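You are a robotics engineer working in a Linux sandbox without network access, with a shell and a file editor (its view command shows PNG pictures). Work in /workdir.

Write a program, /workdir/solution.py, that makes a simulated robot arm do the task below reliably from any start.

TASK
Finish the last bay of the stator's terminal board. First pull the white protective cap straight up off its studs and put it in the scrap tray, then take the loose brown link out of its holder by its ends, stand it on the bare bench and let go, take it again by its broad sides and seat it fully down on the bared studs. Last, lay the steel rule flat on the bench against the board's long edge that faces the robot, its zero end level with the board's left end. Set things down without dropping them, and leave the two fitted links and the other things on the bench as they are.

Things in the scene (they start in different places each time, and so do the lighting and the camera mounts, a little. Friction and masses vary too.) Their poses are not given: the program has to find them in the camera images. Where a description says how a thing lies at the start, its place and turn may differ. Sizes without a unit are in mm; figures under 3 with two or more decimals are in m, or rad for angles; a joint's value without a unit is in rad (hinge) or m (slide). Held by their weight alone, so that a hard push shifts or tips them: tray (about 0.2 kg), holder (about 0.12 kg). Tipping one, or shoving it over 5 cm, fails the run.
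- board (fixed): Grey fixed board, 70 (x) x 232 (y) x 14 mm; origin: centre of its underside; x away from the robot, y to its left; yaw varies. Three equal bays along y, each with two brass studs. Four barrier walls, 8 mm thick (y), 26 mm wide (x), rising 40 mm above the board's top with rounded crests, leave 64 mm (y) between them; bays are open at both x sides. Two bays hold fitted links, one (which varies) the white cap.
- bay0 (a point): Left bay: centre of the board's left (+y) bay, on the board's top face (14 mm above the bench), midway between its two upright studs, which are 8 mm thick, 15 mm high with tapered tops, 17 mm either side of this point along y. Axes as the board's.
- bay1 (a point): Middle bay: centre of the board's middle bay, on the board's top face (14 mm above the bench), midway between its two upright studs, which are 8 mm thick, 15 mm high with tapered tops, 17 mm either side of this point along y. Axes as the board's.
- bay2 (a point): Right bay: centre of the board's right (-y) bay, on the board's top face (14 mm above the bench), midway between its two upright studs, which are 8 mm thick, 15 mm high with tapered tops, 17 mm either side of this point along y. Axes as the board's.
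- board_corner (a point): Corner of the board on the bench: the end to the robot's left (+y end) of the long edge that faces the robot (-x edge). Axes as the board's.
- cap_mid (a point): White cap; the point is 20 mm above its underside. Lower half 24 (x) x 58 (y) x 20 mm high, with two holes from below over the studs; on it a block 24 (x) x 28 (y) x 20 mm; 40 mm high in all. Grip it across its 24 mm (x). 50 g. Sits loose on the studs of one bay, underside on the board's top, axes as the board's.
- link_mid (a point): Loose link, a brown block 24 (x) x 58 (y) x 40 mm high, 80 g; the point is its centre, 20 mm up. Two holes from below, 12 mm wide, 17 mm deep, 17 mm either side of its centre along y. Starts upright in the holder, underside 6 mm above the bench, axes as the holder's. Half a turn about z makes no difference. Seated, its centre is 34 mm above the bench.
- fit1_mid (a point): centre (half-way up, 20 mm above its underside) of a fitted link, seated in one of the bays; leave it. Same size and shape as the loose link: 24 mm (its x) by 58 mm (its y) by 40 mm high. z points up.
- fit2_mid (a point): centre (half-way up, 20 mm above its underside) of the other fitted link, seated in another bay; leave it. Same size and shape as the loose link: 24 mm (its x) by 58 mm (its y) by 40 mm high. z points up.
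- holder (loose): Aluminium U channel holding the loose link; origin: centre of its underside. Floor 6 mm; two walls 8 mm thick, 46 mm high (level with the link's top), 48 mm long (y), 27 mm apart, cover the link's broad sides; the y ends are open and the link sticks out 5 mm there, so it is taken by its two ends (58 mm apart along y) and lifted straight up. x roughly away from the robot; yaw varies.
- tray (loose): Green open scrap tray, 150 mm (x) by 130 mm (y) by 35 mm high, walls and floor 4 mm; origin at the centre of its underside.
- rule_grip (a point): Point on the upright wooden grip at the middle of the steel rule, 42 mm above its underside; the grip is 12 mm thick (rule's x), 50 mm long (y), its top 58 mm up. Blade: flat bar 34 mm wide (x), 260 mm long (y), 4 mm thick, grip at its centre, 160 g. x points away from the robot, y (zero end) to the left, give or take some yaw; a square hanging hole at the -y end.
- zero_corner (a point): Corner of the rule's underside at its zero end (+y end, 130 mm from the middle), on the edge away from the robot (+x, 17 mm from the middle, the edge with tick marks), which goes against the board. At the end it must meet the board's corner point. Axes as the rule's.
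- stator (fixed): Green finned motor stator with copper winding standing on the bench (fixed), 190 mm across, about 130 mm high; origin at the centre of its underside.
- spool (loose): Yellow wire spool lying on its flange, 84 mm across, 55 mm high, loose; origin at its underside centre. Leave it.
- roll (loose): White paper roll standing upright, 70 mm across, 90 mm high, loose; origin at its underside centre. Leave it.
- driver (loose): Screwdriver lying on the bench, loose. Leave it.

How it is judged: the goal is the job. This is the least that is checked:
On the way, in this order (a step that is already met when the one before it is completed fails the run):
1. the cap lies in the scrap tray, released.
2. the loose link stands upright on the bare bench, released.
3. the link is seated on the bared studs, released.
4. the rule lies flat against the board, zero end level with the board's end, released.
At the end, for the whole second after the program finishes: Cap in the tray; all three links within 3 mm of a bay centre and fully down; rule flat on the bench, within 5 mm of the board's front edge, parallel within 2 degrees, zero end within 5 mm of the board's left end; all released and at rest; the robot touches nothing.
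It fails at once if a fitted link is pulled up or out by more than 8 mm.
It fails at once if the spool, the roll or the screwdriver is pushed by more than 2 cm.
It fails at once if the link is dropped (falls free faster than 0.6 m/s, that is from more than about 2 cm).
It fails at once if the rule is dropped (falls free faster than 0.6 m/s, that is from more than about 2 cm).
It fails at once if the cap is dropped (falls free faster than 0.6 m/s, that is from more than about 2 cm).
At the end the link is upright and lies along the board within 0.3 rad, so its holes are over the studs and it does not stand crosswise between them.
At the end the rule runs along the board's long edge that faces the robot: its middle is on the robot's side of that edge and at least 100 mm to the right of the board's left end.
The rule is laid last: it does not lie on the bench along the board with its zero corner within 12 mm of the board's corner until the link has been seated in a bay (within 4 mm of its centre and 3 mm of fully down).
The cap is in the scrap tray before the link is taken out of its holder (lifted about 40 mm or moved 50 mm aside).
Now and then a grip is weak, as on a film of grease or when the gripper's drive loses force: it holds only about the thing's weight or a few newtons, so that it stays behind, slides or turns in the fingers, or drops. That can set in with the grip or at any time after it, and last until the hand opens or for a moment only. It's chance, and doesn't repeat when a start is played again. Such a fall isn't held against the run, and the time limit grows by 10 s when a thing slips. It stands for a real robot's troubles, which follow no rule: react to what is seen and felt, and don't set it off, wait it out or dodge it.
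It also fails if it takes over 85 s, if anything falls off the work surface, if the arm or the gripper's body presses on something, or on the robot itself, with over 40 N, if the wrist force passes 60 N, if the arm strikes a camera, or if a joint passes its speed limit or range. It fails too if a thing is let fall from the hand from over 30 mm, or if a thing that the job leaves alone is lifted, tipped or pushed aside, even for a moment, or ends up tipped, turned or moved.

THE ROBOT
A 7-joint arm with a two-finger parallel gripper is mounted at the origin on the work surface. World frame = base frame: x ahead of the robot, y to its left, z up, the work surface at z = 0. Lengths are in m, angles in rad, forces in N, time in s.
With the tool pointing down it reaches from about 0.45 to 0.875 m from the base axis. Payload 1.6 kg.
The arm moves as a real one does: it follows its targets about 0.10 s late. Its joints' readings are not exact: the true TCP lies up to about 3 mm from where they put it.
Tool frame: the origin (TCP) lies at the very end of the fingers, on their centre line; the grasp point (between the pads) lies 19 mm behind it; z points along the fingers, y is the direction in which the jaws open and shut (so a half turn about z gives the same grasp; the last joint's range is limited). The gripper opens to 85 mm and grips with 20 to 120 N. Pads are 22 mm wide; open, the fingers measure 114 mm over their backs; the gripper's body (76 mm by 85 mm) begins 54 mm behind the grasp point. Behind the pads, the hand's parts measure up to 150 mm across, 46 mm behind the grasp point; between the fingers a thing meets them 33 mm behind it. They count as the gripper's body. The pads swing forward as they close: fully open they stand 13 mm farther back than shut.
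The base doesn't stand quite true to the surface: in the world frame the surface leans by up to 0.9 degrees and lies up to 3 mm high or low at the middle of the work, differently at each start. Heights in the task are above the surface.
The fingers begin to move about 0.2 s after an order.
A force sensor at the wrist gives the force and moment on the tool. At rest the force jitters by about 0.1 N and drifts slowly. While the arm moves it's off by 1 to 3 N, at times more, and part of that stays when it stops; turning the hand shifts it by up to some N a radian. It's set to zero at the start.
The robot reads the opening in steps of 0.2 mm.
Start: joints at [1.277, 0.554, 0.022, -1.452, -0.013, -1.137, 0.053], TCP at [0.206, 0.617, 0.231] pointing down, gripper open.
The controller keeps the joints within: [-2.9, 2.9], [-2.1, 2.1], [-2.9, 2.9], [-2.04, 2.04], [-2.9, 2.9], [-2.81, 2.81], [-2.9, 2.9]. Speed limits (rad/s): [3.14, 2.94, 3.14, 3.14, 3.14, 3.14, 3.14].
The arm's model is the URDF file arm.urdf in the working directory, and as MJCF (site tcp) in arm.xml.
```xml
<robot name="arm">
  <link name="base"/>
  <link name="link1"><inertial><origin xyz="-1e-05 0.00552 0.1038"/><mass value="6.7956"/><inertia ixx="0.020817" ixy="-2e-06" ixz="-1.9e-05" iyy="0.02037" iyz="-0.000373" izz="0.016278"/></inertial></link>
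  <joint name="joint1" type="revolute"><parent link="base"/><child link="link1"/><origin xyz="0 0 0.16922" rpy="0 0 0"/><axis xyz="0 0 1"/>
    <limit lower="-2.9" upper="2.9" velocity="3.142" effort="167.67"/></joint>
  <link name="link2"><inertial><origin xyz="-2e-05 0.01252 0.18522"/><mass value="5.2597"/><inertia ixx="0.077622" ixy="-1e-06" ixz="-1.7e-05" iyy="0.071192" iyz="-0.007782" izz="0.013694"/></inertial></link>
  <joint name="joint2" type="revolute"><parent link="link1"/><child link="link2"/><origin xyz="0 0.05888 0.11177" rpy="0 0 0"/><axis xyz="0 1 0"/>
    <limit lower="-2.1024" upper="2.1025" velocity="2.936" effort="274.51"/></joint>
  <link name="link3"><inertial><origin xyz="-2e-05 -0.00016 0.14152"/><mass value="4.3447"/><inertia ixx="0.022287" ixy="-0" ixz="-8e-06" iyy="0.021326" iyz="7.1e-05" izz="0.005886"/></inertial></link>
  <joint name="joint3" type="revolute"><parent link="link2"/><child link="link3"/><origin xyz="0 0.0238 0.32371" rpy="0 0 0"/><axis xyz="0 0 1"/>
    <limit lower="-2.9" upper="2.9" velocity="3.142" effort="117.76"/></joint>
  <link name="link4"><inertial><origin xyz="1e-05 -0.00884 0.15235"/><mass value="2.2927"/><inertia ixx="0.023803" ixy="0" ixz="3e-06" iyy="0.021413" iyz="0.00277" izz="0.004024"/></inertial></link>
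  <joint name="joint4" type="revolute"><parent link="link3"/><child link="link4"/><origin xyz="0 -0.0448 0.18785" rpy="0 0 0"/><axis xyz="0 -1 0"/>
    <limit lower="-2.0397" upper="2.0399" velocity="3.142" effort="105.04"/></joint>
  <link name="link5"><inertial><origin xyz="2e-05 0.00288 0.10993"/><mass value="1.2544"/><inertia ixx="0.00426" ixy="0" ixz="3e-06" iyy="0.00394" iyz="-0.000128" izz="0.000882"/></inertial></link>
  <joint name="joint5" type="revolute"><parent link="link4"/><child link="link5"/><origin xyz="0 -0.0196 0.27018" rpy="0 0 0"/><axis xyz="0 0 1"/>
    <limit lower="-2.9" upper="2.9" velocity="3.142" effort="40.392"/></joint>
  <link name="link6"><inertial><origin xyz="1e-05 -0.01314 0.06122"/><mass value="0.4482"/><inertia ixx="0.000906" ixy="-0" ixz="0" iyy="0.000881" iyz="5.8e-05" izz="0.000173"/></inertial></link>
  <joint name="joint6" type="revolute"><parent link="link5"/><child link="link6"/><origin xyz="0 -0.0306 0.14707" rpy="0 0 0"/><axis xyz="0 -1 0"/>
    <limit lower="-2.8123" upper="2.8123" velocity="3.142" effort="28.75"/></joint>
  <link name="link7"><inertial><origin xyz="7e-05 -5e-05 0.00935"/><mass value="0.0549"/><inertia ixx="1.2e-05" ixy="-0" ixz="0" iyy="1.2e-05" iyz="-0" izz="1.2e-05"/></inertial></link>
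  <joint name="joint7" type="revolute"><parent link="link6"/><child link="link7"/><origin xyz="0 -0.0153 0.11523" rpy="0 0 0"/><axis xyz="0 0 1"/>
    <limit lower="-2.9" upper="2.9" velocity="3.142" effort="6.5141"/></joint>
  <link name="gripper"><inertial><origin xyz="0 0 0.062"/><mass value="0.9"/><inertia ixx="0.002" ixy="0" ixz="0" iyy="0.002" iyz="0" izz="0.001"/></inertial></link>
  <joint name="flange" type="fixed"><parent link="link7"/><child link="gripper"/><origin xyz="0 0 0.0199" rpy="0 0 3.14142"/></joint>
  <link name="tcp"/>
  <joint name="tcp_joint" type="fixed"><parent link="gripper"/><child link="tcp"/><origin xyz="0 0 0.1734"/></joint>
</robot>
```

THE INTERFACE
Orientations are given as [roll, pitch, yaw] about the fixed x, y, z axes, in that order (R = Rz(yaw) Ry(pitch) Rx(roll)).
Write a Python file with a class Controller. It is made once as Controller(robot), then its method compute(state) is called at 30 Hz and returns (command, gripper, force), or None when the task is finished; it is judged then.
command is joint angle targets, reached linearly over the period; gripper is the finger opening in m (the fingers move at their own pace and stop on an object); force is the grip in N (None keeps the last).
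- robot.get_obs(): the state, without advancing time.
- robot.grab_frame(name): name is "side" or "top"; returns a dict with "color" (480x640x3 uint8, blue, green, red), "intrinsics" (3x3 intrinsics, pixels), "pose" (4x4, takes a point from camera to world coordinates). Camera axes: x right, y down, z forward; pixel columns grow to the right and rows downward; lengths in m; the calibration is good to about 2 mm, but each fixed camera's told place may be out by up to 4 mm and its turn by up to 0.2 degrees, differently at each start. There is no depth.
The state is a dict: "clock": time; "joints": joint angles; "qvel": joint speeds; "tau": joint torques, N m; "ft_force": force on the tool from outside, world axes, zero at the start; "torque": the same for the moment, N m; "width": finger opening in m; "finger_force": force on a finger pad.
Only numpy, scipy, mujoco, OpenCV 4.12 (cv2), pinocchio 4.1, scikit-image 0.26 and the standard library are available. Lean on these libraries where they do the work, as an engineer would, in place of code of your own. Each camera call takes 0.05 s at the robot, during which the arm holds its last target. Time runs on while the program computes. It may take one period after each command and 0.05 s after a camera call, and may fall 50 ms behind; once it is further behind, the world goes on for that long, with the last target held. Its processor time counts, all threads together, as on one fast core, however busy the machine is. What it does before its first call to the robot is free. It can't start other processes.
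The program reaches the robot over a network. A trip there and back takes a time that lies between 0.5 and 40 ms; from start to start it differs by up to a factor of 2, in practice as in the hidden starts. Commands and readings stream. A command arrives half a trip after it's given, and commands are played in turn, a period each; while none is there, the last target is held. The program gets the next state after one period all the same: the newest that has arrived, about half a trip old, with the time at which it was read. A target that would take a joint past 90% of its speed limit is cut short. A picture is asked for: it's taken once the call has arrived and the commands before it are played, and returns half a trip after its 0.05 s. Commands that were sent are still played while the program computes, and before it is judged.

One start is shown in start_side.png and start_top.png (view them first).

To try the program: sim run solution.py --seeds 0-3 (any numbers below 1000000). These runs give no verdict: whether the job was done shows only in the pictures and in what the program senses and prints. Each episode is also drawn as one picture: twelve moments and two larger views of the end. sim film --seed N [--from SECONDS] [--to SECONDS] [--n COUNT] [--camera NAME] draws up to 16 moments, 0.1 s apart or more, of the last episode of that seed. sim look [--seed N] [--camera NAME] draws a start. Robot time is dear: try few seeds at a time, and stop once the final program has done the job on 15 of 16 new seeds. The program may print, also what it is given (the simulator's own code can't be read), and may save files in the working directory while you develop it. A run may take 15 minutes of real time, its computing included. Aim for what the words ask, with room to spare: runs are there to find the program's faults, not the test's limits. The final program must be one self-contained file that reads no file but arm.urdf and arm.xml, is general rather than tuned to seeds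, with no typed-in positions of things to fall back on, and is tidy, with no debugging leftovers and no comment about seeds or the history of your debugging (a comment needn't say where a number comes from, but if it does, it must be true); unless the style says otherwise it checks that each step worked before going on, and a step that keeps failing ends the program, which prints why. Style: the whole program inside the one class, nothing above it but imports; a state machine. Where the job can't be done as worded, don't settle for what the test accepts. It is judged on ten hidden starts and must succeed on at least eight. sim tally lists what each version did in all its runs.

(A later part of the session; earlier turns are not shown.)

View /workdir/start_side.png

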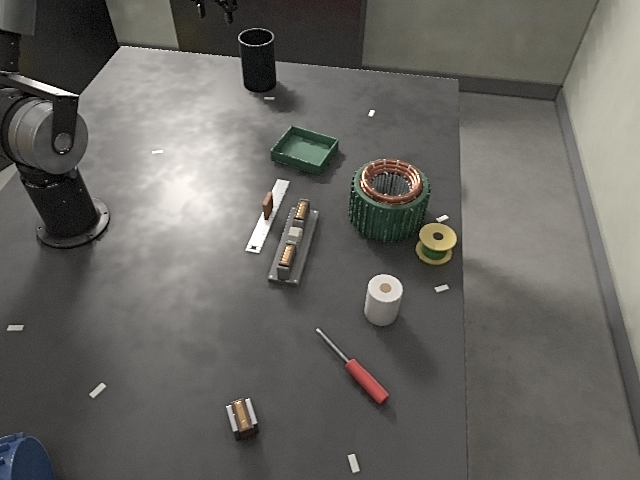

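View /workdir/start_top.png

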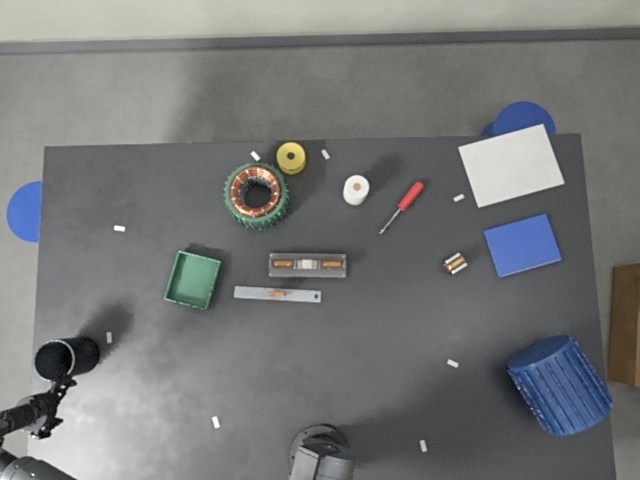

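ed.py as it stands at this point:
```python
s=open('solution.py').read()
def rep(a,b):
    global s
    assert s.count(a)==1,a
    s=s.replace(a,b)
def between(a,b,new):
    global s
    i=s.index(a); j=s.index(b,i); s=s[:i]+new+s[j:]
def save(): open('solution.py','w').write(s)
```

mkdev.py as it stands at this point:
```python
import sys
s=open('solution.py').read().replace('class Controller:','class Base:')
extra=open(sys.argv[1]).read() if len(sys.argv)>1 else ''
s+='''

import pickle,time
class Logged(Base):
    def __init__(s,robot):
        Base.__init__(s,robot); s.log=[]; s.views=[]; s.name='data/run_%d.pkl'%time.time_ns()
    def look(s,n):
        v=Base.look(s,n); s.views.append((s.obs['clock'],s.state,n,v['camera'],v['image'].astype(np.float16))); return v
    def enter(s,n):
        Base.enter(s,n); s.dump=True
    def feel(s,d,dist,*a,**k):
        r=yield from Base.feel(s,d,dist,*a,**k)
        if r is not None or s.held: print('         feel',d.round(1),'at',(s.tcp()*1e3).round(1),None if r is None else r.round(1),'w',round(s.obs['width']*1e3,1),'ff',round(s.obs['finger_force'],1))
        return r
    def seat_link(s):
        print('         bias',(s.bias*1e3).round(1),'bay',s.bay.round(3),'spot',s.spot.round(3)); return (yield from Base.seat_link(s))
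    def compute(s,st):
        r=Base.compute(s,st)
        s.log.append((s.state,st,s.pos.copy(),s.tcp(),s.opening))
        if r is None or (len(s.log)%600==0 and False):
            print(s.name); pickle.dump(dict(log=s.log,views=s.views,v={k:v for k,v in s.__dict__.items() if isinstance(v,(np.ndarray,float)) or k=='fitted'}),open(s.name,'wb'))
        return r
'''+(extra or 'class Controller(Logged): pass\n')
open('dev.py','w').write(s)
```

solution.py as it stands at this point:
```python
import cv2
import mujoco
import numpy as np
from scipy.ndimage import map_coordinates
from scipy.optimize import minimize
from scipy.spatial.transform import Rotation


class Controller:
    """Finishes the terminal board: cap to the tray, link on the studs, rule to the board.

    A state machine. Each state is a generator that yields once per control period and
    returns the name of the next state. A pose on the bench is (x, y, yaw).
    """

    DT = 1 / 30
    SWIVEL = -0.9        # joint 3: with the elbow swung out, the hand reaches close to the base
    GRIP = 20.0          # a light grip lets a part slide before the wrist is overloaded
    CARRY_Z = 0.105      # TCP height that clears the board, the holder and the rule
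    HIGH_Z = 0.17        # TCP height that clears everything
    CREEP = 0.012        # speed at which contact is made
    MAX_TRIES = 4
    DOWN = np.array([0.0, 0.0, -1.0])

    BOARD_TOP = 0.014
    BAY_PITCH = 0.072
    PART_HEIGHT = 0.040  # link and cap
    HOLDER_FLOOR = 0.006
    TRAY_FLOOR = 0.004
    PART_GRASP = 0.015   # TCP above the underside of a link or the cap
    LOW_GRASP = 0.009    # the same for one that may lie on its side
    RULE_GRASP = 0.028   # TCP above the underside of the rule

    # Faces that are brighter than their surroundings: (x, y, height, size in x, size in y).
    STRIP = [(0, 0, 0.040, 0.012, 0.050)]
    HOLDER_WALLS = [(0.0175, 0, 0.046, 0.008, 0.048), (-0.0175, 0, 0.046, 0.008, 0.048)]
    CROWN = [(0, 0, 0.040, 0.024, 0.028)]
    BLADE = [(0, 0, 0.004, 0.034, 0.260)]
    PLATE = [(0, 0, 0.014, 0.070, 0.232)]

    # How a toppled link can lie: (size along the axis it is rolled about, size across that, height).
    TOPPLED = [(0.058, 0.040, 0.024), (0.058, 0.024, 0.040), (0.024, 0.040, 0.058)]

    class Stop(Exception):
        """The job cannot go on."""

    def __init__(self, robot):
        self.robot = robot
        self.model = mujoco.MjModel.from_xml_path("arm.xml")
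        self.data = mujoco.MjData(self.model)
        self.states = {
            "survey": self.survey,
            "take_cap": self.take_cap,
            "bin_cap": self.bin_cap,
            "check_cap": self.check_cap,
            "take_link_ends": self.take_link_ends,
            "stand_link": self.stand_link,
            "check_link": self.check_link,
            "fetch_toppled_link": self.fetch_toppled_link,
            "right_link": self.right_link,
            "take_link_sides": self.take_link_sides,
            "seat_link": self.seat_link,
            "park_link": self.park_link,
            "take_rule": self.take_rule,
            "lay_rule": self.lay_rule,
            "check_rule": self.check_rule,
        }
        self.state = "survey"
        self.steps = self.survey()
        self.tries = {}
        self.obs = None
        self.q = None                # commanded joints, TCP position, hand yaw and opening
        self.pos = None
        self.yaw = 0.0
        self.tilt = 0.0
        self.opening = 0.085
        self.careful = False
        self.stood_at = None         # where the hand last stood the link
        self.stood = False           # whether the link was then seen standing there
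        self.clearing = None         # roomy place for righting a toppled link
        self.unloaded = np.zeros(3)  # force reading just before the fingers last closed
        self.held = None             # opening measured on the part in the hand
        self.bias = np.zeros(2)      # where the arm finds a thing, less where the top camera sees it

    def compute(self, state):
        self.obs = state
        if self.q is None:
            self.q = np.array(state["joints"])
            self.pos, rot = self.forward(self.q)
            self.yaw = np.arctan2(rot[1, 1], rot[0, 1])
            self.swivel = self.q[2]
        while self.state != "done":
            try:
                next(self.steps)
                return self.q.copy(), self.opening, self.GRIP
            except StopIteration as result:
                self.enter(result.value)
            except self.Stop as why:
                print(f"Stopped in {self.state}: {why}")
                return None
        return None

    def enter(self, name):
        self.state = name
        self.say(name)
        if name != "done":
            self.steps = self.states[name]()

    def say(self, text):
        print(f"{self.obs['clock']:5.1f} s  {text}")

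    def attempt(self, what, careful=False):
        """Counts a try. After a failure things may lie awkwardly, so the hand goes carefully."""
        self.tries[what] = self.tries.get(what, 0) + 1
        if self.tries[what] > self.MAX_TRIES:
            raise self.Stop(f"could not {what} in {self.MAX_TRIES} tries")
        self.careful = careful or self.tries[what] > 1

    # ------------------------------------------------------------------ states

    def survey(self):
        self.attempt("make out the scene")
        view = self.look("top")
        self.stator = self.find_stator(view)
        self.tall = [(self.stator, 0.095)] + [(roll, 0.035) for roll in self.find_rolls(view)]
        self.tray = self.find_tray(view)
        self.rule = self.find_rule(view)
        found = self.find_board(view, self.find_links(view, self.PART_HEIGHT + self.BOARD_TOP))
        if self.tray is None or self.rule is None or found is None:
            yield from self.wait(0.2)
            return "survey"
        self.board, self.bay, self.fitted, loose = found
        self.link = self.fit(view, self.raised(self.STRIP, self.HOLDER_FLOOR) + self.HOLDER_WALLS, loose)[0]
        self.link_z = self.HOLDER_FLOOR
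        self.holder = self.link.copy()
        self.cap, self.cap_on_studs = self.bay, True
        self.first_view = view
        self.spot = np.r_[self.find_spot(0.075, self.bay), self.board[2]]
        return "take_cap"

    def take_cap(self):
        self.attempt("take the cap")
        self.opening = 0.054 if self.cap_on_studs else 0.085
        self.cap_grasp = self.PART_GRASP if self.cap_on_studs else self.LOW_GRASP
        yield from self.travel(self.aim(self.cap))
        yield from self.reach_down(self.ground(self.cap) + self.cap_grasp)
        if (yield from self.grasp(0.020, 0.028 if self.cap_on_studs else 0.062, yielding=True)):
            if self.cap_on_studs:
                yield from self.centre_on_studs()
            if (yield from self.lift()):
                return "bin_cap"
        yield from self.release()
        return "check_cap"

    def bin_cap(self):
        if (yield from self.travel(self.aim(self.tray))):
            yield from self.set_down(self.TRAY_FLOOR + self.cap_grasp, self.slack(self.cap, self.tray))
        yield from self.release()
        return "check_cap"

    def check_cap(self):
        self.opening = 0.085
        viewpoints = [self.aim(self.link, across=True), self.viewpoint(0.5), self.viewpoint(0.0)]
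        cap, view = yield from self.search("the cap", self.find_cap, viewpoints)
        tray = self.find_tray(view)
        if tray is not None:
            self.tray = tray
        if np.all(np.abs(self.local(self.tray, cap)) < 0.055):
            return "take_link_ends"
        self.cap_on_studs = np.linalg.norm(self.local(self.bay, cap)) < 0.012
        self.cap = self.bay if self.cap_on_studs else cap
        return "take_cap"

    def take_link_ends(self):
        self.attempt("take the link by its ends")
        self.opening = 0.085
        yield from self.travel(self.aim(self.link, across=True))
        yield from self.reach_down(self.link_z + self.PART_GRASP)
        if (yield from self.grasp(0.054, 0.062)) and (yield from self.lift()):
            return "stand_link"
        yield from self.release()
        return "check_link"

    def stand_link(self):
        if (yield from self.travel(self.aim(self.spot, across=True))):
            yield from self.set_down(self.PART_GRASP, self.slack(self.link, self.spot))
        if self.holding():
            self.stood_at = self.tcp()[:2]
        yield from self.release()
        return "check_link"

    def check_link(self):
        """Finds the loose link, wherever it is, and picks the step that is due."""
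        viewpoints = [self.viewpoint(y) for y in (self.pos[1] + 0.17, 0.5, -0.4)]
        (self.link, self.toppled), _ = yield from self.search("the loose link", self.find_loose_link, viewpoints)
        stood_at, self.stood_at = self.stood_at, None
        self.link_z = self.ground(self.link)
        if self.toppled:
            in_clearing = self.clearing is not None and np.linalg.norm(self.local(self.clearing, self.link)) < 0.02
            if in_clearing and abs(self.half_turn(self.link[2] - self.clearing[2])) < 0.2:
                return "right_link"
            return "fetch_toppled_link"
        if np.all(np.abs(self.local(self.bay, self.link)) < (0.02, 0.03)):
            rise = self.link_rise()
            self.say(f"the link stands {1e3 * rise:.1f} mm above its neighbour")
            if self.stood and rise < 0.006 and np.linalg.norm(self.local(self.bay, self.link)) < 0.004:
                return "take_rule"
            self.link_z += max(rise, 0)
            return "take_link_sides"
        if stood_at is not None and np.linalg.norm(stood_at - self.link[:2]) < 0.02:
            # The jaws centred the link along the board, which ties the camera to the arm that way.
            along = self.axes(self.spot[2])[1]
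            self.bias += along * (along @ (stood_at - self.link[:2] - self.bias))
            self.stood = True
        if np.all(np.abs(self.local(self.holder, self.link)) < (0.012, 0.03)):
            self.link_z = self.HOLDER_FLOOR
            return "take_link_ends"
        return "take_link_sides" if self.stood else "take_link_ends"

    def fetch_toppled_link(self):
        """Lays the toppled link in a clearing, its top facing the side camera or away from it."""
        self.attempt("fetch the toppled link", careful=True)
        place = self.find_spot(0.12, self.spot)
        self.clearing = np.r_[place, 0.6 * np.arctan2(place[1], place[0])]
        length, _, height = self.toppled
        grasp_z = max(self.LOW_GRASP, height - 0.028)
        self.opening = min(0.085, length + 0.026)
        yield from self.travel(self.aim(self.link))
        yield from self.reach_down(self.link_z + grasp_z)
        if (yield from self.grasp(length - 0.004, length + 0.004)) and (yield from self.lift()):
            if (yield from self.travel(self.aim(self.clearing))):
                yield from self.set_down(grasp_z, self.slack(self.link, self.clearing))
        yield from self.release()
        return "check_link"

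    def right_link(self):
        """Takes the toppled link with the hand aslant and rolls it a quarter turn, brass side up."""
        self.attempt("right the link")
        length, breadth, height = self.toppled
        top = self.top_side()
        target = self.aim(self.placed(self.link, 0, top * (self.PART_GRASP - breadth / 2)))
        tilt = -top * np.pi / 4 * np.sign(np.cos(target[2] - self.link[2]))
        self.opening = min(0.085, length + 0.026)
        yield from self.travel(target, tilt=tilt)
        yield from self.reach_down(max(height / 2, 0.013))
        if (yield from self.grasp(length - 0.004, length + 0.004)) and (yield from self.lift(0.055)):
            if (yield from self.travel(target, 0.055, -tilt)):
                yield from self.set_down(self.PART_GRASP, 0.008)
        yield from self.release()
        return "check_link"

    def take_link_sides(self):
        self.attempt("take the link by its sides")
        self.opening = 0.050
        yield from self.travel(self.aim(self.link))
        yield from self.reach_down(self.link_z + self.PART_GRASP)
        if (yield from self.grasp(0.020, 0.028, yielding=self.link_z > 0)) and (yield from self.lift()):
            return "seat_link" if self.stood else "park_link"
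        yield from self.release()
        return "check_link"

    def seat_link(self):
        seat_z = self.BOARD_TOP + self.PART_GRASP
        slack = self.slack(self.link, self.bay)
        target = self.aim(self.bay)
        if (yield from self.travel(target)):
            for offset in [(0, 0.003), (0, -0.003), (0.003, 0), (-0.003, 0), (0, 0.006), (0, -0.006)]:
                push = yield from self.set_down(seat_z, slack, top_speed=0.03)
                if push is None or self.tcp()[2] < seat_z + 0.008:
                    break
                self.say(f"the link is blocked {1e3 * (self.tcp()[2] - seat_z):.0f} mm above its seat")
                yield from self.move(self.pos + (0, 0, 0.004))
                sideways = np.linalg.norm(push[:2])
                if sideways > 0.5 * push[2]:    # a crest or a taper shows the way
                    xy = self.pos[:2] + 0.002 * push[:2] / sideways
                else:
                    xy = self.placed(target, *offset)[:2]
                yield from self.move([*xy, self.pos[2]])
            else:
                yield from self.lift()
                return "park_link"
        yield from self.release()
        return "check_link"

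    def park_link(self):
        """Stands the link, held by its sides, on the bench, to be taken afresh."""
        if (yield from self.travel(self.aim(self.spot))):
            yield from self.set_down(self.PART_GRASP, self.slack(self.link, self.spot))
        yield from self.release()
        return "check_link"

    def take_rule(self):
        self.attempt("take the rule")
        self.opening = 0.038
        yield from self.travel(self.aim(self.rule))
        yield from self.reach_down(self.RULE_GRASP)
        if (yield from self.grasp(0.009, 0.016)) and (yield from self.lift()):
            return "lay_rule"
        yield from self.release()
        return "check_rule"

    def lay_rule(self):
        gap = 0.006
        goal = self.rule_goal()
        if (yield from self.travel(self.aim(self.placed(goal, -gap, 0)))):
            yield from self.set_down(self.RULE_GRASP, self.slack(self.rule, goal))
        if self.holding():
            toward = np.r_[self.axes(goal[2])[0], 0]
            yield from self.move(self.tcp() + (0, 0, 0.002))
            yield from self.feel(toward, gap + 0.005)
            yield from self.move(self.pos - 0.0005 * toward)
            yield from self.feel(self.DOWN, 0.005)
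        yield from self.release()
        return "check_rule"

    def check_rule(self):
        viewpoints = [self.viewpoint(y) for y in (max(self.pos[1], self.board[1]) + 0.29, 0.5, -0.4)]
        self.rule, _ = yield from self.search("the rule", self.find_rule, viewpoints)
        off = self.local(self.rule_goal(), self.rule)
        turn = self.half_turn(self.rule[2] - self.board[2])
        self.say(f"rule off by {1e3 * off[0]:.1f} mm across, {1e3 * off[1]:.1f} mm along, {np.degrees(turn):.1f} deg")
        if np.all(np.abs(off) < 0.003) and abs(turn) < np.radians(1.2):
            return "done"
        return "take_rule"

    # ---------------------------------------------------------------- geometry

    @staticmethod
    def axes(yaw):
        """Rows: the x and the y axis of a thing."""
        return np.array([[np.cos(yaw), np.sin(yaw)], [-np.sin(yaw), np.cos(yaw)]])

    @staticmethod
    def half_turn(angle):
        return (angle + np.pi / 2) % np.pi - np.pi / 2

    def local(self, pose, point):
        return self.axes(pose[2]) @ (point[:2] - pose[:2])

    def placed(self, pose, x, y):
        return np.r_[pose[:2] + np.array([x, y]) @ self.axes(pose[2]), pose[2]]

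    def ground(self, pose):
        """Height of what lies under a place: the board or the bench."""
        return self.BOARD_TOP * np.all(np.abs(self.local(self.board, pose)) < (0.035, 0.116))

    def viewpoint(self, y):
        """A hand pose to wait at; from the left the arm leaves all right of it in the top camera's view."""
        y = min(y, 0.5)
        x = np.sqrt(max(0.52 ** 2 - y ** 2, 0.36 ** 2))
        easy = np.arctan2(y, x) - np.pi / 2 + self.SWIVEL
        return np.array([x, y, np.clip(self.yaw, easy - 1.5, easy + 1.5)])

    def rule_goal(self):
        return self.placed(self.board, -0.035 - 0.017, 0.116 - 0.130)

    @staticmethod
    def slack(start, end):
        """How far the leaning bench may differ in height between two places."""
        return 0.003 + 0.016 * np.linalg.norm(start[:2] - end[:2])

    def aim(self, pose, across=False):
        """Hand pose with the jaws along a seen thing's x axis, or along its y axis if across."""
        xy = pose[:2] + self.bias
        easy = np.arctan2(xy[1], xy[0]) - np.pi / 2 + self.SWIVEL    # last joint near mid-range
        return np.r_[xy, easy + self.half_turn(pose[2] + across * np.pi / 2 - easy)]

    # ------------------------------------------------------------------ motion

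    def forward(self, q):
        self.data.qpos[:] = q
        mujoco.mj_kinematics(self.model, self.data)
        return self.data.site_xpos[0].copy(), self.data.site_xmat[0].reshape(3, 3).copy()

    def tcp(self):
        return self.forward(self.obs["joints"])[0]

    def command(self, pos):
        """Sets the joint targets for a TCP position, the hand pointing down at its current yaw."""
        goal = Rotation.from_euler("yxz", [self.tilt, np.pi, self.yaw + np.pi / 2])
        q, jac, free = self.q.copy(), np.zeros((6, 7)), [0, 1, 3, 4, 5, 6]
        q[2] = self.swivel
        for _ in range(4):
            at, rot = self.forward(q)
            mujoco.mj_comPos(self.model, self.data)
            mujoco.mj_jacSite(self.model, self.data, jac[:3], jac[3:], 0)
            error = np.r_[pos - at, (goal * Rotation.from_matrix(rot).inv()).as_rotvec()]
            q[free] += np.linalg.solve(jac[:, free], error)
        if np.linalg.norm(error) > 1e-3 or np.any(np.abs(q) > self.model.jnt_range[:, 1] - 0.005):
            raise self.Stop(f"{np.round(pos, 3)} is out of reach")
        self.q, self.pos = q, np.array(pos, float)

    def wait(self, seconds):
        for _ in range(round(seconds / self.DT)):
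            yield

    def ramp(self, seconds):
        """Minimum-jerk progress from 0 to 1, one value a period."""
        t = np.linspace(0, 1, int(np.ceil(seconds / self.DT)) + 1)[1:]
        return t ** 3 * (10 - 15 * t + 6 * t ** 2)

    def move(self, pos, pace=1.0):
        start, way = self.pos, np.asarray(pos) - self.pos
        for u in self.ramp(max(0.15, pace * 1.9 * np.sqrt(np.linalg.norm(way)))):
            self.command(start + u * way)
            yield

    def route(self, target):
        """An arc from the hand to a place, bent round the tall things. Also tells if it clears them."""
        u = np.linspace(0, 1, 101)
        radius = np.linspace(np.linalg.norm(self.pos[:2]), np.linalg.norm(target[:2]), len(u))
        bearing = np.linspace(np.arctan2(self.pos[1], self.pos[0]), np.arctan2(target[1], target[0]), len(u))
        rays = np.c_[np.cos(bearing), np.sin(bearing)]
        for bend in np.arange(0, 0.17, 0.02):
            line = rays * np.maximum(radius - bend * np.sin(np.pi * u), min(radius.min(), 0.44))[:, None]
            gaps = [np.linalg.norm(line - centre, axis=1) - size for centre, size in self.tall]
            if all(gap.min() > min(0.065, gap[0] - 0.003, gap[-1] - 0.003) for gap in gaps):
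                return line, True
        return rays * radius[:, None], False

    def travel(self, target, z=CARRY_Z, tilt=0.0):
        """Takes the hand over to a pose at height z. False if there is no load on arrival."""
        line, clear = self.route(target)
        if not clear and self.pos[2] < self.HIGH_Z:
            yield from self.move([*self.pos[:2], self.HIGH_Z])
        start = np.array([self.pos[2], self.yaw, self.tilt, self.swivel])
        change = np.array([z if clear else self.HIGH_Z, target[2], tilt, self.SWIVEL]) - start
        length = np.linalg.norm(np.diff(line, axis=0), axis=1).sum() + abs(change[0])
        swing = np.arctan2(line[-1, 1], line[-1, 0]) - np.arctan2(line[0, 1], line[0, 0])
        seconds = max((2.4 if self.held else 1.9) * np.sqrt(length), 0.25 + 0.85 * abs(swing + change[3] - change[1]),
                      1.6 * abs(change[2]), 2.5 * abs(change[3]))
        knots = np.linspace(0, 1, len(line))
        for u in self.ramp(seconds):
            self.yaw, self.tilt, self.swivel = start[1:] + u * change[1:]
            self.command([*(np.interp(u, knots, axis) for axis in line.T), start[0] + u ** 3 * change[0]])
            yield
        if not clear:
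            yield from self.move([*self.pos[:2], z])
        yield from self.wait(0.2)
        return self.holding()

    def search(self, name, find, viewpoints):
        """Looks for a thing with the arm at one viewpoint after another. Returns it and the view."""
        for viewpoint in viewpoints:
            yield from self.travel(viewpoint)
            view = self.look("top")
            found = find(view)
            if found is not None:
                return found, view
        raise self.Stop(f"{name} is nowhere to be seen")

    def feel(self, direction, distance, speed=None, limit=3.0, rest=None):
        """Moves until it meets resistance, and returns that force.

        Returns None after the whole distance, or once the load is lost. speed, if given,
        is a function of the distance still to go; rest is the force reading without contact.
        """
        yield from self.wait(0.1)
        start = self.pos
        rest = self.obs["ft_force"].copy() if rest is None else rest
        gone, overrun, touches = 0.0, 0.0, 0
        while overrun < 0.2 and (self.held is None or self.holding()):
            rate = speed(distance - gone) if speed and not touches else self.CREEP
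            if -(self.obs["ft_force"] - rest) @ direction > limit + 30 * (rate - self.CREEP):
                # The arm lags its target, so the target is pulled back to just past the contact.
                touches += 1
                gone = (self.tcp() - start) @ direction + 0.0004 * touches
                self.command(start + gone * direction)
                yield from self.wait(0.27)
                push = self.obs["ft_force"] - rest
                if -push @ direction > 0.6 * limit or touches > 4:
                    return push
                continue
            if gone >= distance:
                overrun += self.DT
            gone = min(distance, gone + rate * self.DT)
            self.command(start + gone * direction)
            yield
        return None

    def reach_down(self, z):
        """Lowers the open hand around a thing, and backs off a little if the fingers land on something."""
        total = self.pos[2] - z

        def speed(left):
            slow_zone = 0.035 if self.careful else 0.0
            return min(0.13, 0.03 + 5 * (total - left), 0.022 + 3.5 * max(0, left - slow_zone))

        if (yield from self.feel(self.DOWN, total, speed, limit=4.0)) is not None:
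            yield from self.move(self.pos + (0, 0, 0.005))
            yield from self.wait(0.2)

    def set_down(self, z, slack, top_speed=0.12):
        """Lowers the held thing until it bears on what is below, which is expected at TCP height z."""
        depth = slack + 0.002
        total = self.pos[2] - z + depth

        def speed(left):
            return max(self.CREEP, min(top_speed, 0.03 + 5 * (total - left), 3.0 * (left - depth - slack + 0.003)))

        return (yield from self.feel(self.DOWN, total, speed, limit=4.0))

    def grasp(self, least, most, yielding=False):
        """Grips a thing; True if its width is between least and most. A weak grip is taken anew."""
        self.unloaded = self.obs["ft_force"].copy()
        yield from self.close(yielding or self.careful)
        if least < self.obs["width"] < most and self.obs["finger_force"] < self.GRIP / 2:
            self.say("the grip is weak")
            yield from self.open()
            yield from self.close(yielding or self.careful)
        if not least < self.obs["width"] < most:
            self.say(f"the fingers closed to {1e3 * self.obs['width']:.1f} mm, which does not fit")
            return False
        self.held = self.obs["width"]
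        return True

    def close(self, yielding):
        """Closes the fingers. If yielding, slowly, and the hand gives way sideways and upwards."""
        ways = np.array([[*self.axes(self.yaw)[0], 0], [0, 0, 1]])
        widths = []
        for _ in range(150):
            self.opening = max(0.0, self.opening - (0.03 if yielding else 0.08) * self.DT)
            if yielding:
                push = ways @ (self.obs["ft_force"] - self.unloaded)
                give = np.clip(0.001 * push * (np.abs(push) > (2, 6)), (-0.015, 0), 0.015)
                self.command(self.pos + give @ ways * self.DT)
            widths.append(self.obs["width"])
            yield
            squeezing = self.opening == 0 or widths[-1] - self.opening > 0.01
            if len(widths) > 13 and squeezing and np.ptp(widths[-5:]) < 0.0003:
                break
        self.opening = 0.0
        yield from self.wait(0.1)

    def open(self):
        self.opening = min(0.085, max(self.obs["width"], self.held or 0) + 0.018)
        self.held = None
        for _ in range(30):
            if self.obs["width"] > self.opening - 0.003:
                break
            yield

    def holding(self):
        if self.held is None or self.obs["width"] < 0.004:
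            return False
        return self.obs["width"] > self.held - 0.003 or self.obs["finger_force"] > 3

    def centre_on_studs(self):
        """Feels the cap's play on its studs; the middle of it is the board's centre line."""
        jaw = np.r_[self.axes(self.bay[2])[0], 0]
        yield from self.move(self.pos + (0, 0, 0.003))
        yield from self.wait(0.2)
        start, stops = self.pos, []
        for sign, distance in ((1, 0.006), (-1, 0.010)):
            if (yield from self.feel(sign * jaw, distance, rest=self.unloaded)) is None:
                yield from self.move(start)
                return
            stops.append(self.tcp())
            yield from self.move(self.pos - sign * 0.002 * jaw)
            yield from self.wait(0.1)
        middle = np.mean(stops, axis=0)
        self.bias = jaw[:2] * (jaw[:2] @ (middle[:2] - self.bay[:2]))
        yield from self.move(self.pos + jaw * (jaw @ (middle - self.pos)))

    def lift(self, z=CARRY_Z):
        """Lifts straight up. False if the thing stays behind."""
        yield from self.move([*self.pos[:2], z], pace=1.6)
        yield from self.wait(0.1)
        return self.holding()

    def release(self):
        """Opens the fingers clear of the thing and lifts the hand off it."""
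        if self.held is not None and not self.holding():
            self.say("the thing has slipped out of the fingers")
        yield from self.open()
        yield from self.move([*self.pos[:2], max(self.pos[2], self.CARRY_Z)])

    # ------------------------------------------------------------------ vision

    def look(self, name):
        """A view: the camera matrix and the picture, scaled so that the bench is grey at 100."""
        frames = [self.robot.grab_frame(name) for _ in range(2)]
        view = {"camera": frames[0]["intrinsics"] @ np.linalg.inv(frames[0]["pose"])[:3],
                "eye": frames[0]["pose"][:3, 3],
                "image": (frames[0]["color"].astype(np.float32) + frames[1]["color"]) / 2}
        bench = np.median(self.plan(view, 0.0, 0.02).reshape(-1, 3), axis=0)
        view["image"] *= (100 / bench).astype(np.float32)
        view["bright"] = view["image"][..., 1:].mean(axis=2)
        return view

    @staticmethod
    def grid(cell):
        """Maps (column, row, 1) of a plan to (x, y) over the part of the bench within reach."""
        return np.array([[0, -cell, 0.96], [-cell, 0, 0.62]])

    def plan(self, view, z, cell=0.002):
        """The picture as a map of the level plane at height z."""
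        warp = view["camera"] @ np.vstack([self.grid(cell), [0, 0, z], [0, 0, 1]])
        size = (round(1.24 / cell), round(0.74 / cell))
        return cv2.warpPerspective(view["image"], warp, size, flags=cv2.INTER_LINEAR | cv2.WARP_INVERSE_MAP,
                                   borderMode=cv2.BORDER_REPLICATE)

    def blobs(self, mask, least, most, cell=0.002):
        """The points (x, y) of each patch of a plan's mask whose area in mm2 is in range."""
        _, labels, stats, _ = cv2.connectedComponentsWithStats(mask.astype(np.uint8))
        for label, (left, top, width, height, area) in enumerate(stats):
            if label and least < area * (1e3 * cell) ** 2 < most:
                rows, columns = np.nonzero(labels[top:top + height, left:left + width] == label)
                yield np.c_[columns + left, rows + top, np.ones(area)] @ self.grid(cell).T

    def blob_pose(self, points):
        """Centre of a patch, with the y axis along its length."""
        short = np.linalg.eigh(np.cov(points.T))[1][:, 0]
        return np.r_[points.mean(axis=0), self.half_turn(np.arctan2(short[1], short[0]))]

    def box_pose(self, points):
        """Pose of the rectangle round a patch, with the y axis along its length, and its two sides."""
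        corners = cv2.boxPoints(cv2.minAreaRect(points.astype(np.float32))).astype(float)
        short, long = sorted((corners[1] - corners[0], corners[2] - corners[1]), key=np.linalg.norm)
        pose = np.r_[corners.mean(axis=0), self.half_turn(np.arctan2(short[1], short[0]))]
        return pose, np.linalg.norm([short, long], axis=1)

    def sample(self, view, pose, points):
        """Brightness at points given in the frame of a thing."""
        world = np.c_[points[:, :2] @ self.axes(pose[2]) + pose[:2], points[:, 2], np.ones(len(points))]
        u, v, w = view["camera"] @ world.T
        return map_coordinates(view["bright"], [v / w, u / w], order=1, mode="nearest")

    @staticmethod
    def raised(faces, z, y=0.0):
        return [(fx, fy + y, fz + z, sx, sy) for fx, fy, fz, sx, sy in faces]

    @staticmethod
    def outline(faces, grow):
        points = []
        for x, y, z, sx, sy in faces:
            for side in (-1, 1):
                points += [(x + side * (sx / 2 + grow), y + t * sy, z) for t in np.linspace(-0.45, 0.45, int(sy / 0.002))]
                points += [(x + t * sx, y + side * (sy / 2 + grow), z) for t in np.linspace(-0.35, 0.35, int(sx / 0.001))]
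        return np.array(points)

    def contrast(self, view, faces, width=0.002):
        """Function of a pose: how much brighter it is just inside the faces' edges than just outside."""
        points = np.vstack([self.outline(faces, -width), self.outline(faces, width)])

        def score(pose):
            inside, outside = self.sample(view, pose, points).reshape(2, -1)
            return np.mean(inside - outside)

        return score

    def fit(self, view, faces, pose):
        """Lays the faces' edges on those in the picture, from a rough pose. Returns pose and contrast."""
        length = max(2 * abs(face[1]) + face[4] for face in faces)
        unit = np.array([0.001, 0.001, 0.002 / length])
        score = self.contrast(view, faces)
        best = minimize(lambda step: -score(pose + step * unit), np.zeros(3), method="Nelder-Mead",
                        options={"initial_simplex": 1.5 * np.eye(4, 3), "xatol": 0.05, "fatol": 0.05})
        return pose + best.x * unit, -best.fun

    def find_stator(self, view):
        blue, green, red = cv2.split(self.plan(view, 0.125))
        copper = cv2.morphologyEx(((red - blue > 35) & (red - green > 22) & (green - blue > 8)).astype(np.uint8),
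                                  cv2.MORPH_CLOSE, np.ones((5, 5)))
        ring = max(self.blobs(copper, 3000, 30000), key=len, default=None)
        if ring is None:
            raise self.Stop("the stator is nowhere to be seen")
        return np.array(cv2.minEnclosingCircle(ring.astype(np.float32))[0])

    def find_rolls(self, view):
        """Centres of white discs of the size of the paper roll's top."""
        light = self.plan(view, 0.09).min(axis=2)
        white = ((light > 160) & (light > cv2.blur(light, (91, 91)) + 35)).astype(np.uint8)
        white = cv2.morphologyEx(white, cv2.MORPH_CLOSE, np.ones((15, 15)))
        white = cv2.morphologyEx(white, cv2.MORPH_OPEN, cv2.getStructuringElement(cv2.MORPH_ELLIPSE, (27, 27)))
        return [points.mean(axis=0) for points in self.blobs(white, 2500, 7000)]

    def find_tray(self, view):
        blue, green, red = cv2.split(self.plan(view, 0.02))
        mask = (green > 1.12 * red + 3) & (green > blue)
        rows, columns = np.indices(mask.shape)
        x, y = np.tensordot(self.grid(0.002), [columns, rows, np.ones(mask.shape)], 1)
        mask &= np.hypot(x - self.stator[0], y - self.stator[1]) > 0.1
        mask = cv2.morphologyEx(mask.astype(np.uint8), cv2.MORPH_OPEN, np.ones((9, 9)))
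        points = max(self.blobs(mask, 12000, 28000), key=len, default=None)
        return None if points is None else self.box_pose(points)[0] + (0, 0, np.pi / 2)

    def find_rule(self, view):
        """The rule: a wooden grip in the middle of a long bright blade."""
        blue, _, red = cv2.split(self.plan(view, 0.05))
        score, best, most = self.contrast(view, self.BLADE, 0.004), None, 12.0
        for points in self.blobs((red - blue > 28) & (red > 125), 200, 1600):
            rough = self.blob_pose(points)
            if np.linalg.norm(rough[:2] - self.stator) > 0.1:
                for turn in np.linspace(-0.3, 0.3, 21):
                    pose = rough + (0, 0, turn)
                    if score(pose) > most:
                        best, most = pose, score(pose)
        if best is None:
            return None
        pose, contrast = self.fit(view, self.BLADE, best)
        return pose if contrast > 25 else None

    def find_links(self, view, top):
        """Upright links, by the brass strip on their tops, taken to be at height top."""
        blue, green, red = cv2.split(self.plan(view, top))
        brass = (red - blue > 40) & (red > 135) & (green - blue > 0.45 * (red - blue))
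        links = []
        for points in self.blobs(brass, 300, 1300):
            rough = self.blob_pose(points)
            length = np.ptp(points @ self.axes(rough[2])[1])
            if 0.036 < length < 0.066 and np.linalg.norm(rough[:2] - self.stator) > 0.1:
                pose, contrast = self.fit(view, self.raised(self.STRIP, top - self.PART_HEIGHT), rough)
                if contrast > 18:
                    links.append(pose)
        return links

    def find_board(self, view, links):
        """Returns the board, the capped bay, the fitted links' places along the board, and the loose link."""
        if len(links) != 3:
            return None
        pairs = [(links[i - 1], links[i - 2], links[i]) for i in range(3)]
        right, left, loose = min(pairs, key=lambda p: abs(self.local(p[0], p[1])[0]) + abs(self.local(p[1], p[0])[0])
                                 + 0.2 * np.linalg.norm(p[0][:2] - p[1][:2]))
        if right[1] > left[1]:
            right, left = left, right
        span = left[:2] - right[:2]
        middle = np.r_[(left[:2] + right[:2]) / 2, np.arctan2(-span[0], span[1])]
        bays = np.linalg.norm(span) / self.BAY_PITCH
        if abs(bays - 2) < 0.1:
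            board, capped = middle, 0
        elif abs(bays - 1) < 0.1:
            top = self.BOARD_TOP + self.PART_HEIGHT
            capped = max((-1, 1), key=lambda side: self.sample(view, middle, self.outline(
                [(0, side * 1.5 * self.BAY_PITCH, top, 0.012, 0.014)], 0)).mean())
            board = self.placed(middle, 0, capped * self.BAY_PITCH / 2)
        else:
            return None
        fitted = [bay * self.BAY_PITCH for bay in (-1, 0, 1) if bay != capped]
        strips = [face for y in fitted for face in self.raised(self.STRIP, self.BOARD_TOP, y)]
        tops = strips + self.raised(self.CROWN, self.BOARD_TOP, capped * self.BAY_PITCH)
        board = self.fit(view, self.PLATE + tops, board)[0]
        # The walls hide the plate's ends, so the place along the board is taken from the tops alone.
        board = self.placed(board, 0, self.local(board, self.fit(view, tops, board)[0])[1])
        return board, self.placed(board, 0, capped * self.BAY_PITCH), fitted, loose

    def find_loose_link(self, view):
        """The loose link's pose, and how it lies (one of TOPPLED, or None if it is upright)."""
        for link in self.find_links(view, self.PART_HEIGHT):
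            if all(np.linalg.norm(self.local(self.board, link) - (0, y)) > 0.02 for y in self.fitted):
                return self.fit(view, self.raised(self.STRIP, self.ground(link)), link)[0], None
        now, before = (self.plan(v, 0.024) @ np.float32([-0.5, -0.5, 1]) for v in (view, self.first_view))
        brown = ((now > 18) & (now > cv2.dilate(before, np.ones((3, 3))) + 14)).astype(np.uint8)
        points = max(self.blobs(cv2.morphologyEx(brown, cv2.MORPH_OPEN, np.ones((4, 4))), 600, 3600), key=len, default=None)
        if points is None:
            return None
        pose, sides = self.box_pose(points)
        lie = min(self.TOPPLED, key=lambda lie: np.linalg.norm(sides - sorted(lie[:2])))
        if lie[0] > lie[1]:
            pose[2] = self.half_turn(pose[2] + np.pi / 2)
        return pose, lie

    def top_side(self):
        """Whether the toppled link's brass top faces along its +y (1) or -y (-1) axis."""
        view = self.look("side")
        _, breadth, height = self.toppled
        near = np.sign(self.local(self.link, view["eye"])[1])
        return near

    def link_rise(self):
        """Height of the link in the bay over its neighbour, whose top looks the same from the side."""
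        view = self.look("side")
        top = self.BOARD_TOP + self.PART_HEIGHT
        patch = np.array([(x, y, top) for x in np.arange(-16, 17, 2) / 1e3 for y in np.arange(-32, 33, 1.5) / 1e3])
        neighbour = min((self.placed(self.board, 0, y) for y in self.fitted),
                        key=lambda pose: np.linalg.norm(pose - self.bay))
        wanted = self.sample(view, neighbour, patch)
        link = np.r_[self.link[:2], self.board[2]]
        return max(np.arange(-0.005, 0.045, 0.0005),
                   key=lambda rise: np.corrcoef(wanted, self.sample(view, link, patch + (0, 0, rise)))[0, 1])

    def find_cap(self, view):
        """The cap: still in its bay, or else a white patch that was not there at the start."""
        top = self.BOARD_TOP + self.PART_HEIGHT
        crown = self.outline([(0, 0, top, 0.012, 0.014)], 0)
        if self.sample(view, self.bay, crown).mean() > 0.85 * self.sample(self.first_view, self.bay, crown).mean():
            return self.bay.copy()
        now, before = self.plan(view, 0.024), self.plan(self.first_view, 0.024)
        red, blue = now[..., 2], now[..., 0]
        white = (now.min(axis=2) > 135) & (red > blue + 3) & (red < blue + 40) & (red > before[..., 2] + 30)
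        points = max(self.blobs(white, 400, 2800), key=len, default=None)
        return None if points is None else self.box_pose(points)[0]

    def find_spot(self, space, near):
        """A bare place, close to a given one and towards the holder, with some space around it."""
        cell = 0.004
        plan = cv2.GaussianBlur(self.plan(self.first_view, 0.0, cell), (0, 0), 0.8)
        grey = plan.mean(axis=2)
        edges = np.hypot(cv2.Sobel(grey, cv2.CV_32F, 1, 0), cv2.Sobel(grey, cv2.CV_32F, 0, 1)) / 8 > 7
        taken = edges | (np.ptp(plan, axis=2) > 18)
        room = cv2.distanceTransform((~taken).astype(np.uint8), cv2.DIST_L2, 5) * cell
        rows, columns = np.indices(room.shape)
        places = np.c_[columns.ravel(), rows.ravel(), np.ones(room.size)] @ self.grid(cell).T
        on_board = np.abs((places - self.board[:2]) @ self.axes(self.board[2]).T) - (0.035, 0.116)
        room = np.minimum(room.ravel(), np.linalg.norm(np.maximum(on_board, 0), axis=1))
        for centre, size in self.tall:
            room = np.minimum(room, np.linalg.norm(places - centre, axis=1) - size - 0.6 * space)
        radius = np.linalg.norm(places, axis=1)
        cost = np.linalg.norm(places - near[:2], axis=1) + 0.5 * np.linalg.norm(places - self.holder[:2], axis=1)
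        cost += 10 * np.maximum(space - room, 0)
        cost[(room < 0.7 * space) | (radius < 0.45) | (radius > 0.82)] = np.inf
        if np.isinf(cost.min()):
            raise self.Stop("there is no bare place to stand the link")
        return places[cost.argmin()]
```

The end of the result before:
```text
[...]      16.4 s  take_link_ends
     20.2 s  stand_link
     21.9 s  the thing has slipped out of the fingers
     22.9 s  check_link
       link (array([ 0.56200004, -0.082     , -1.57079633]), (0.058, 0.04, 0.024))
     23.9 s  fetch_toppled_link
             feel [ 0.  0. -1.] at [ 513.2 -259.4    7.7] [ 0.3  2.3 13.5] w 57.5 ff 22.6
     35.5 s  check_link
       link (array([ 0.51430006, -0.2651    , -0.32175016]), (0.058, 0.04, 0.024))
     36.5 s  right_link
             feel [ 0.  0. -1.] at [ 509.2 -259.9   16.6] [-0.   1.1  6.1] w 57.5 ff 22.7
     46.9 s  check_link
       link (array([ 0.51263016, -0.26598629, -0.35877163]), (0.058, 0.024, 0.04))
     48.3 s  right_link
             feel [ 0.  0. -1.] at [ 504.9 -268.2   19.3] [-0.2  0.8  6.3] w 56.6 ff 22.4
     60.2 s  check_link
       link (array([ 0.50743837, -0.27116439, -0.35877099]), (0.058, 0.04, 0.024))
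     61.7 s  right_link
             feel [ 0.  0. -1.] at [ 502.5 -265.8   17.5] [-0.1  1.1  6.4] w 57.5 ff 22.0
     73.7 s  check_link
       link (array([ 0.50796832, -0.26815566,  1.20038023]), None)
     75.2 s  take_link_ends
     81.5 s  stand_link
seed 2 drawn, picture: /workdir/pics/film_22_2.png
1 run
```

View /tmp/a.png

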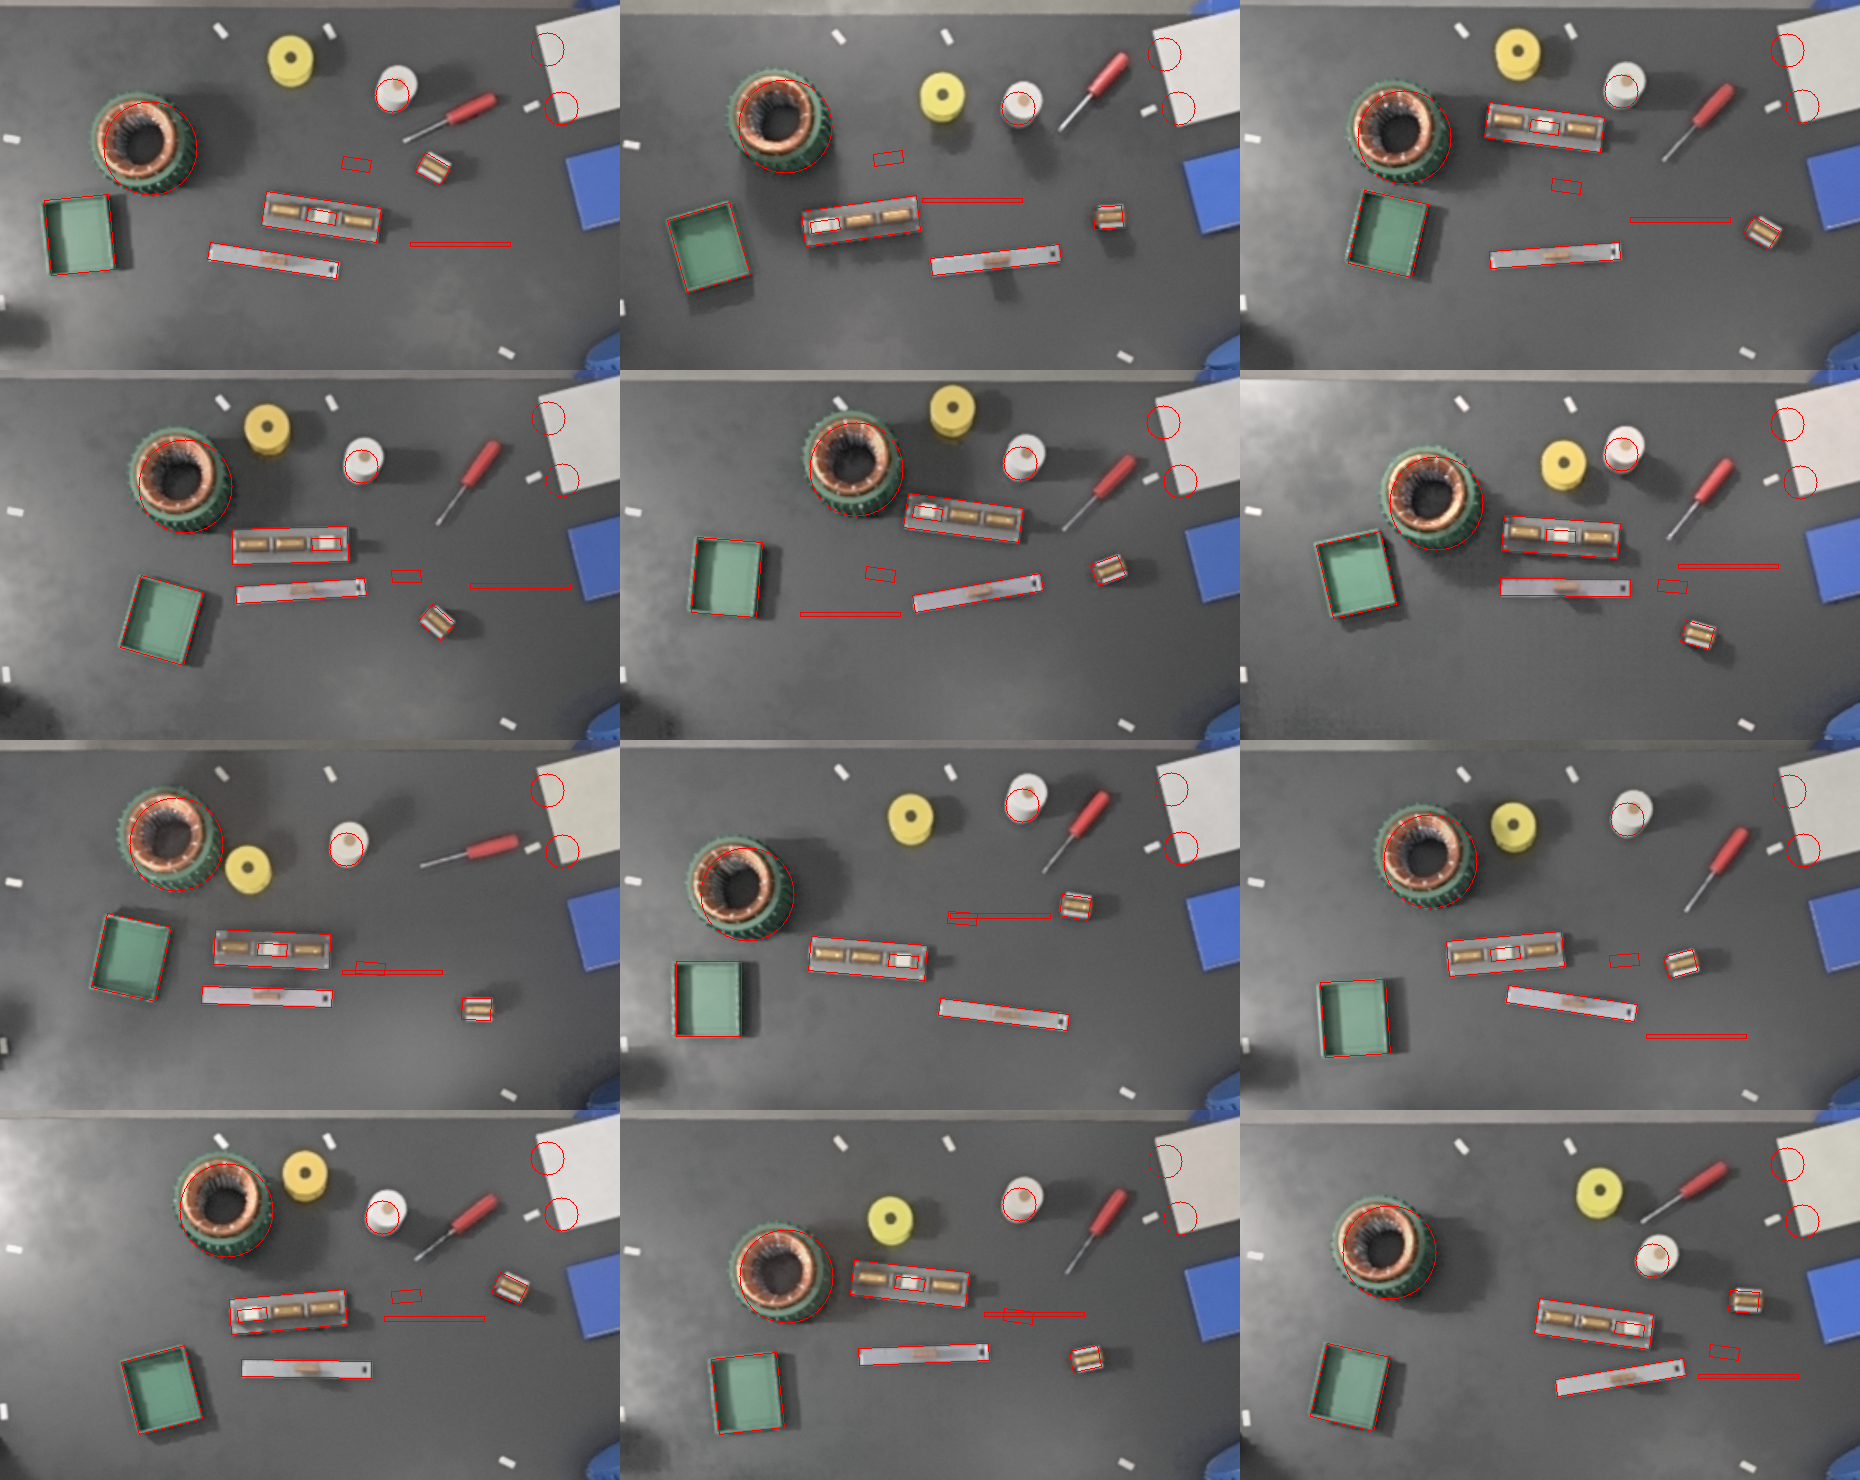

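```bash
cd /workdir; python - <<'E'
from ed import *
rep("""                yield from self.set_down(self.PART_GRASP, 0.008)
""","""                yield from self.set_down(self.PART_GRASP, 0.008)
                self.stood = self.stood or self.holding()
""")
save()
E
cat > t_drop.py <<'E'
class Controller(Logged):
    def compute(s,st):
        r=Logged.compute(s,st)
        return r
    def survey(s):
        yield from Logged.survey(s)
        return 'take_link_ends'
    def stand_link(s):
        p=s.find_spot(.12,s.spot); s.clearing=np.r_[p,.6*np.arctan2(p[1],p[0])]; t=s.aim(s.clearing)
        yield from s.travel(t); yield from s.set_down(.015,.008); yield from s.release()
        s.toppled=(.058,.024,.040); s.link=s.clearing.copy(); s.link[:2]=t[:2]; s.PART_GRASP=.012
        s.dir=1; yield from s.right_link(); s.PART_GRASP=.015
        yield from s.check_link(); s.look('side'); s.L1=s.link.copy(); print(s.link,s.toppled)
        s.opening=.085; t=s.aim(s.link); yield from s.travel(t-(0,0,np.pi/2*0)); yield from s.reach_down(.009); yield from s.grasp(.05,.06); yield from s.lift(.04)
        yield from s.travel(t+(0,0,np.pi*.97),.04); yield from s.set_down(.009,.003); yield from s.release()
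        yield from s.check_link(); s.look('side'); s.L2=s.link.copy(); print(s.link,s.toppled)
        return 'done'
    def top_side(s): return s.dir
E
python mkdev.py t_drop.py; sim run dev.py --seeds 0-1
```

```text
seed 0: ran (36.27 s, 0.07 s of it while the program computed)
  peaks (forces smoothed over 0.04 s; joint_speed as a share of its limit): {'wrist_N': 12.0, 'joint_speed': 0.6}
  printed:
      0.0 s  take_link_ends
      5.0 s  the grip is weak
      7.0 s  stand_link
             feel [ 0.  0. -1.] at [ 471.9 -300.5   15. ] [ 0.2  2.1 10.6] w 57.6 ff 22.5
             feel [ 0.  0. -1.] at [ 472.1 -299.8   12.9] [-0.9 -0.8 10.1] w 57.3 ff 30.9
    [ 0.47445253 -0.29825547 -0.34877202] (0.058, 0.04, 0.024)
             feel [ 0.  0. -1.] at [ 474.5 -298.3    9.8] [ 0.3  2.2 12.5] w 57.5 ff 23.1
    [ 0.47740004 -0.29719999 -0.46364469] (0.058, 0.04, 0.024)
     34.7 s  done
    data/run_1799223219834862020.pkl
seed 1: ran (35.43 s, 0.07 s of it while the program computed)
  peaks (forces smoothed over 0.04 s; joint_speed as a share of its limit): {'wrist_N': 14.96, 'joint_speed': 0.6}
  printed:
      0.0 s  take_link_ends
      6.0 s  stand_link
             feel [ 0.  0. -1.] at [560.  -84.2  15.1] [0.  1.3 7.8] w 57.6 ff 22.4
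             feel [ 0.  0. -1.] at [560.2 -83.6  20.4] [-1.  -1.2 10.1] w 57.3 ff 22.3
    [ 0.55299997 -0.082       0.        ] (0.058, 0.04, 0.024)
             feel [ 0.  0. -1.] at [553.1 -81.9  10.1] [-0.7  2.9 14.7] w 57.5 ff 23.0
    [ 0.54816812 -0.07447788 -0.06656947] (0.058, 0.04, 0.024)
     33.8 s  done
    data/run_1799223219829722426.pkl
seed 0 drawn, picture: /workdir/pics/film_24_0.png
seed 1 drawn, picture: /workdir/pics/film_24_1.png
2 run
```

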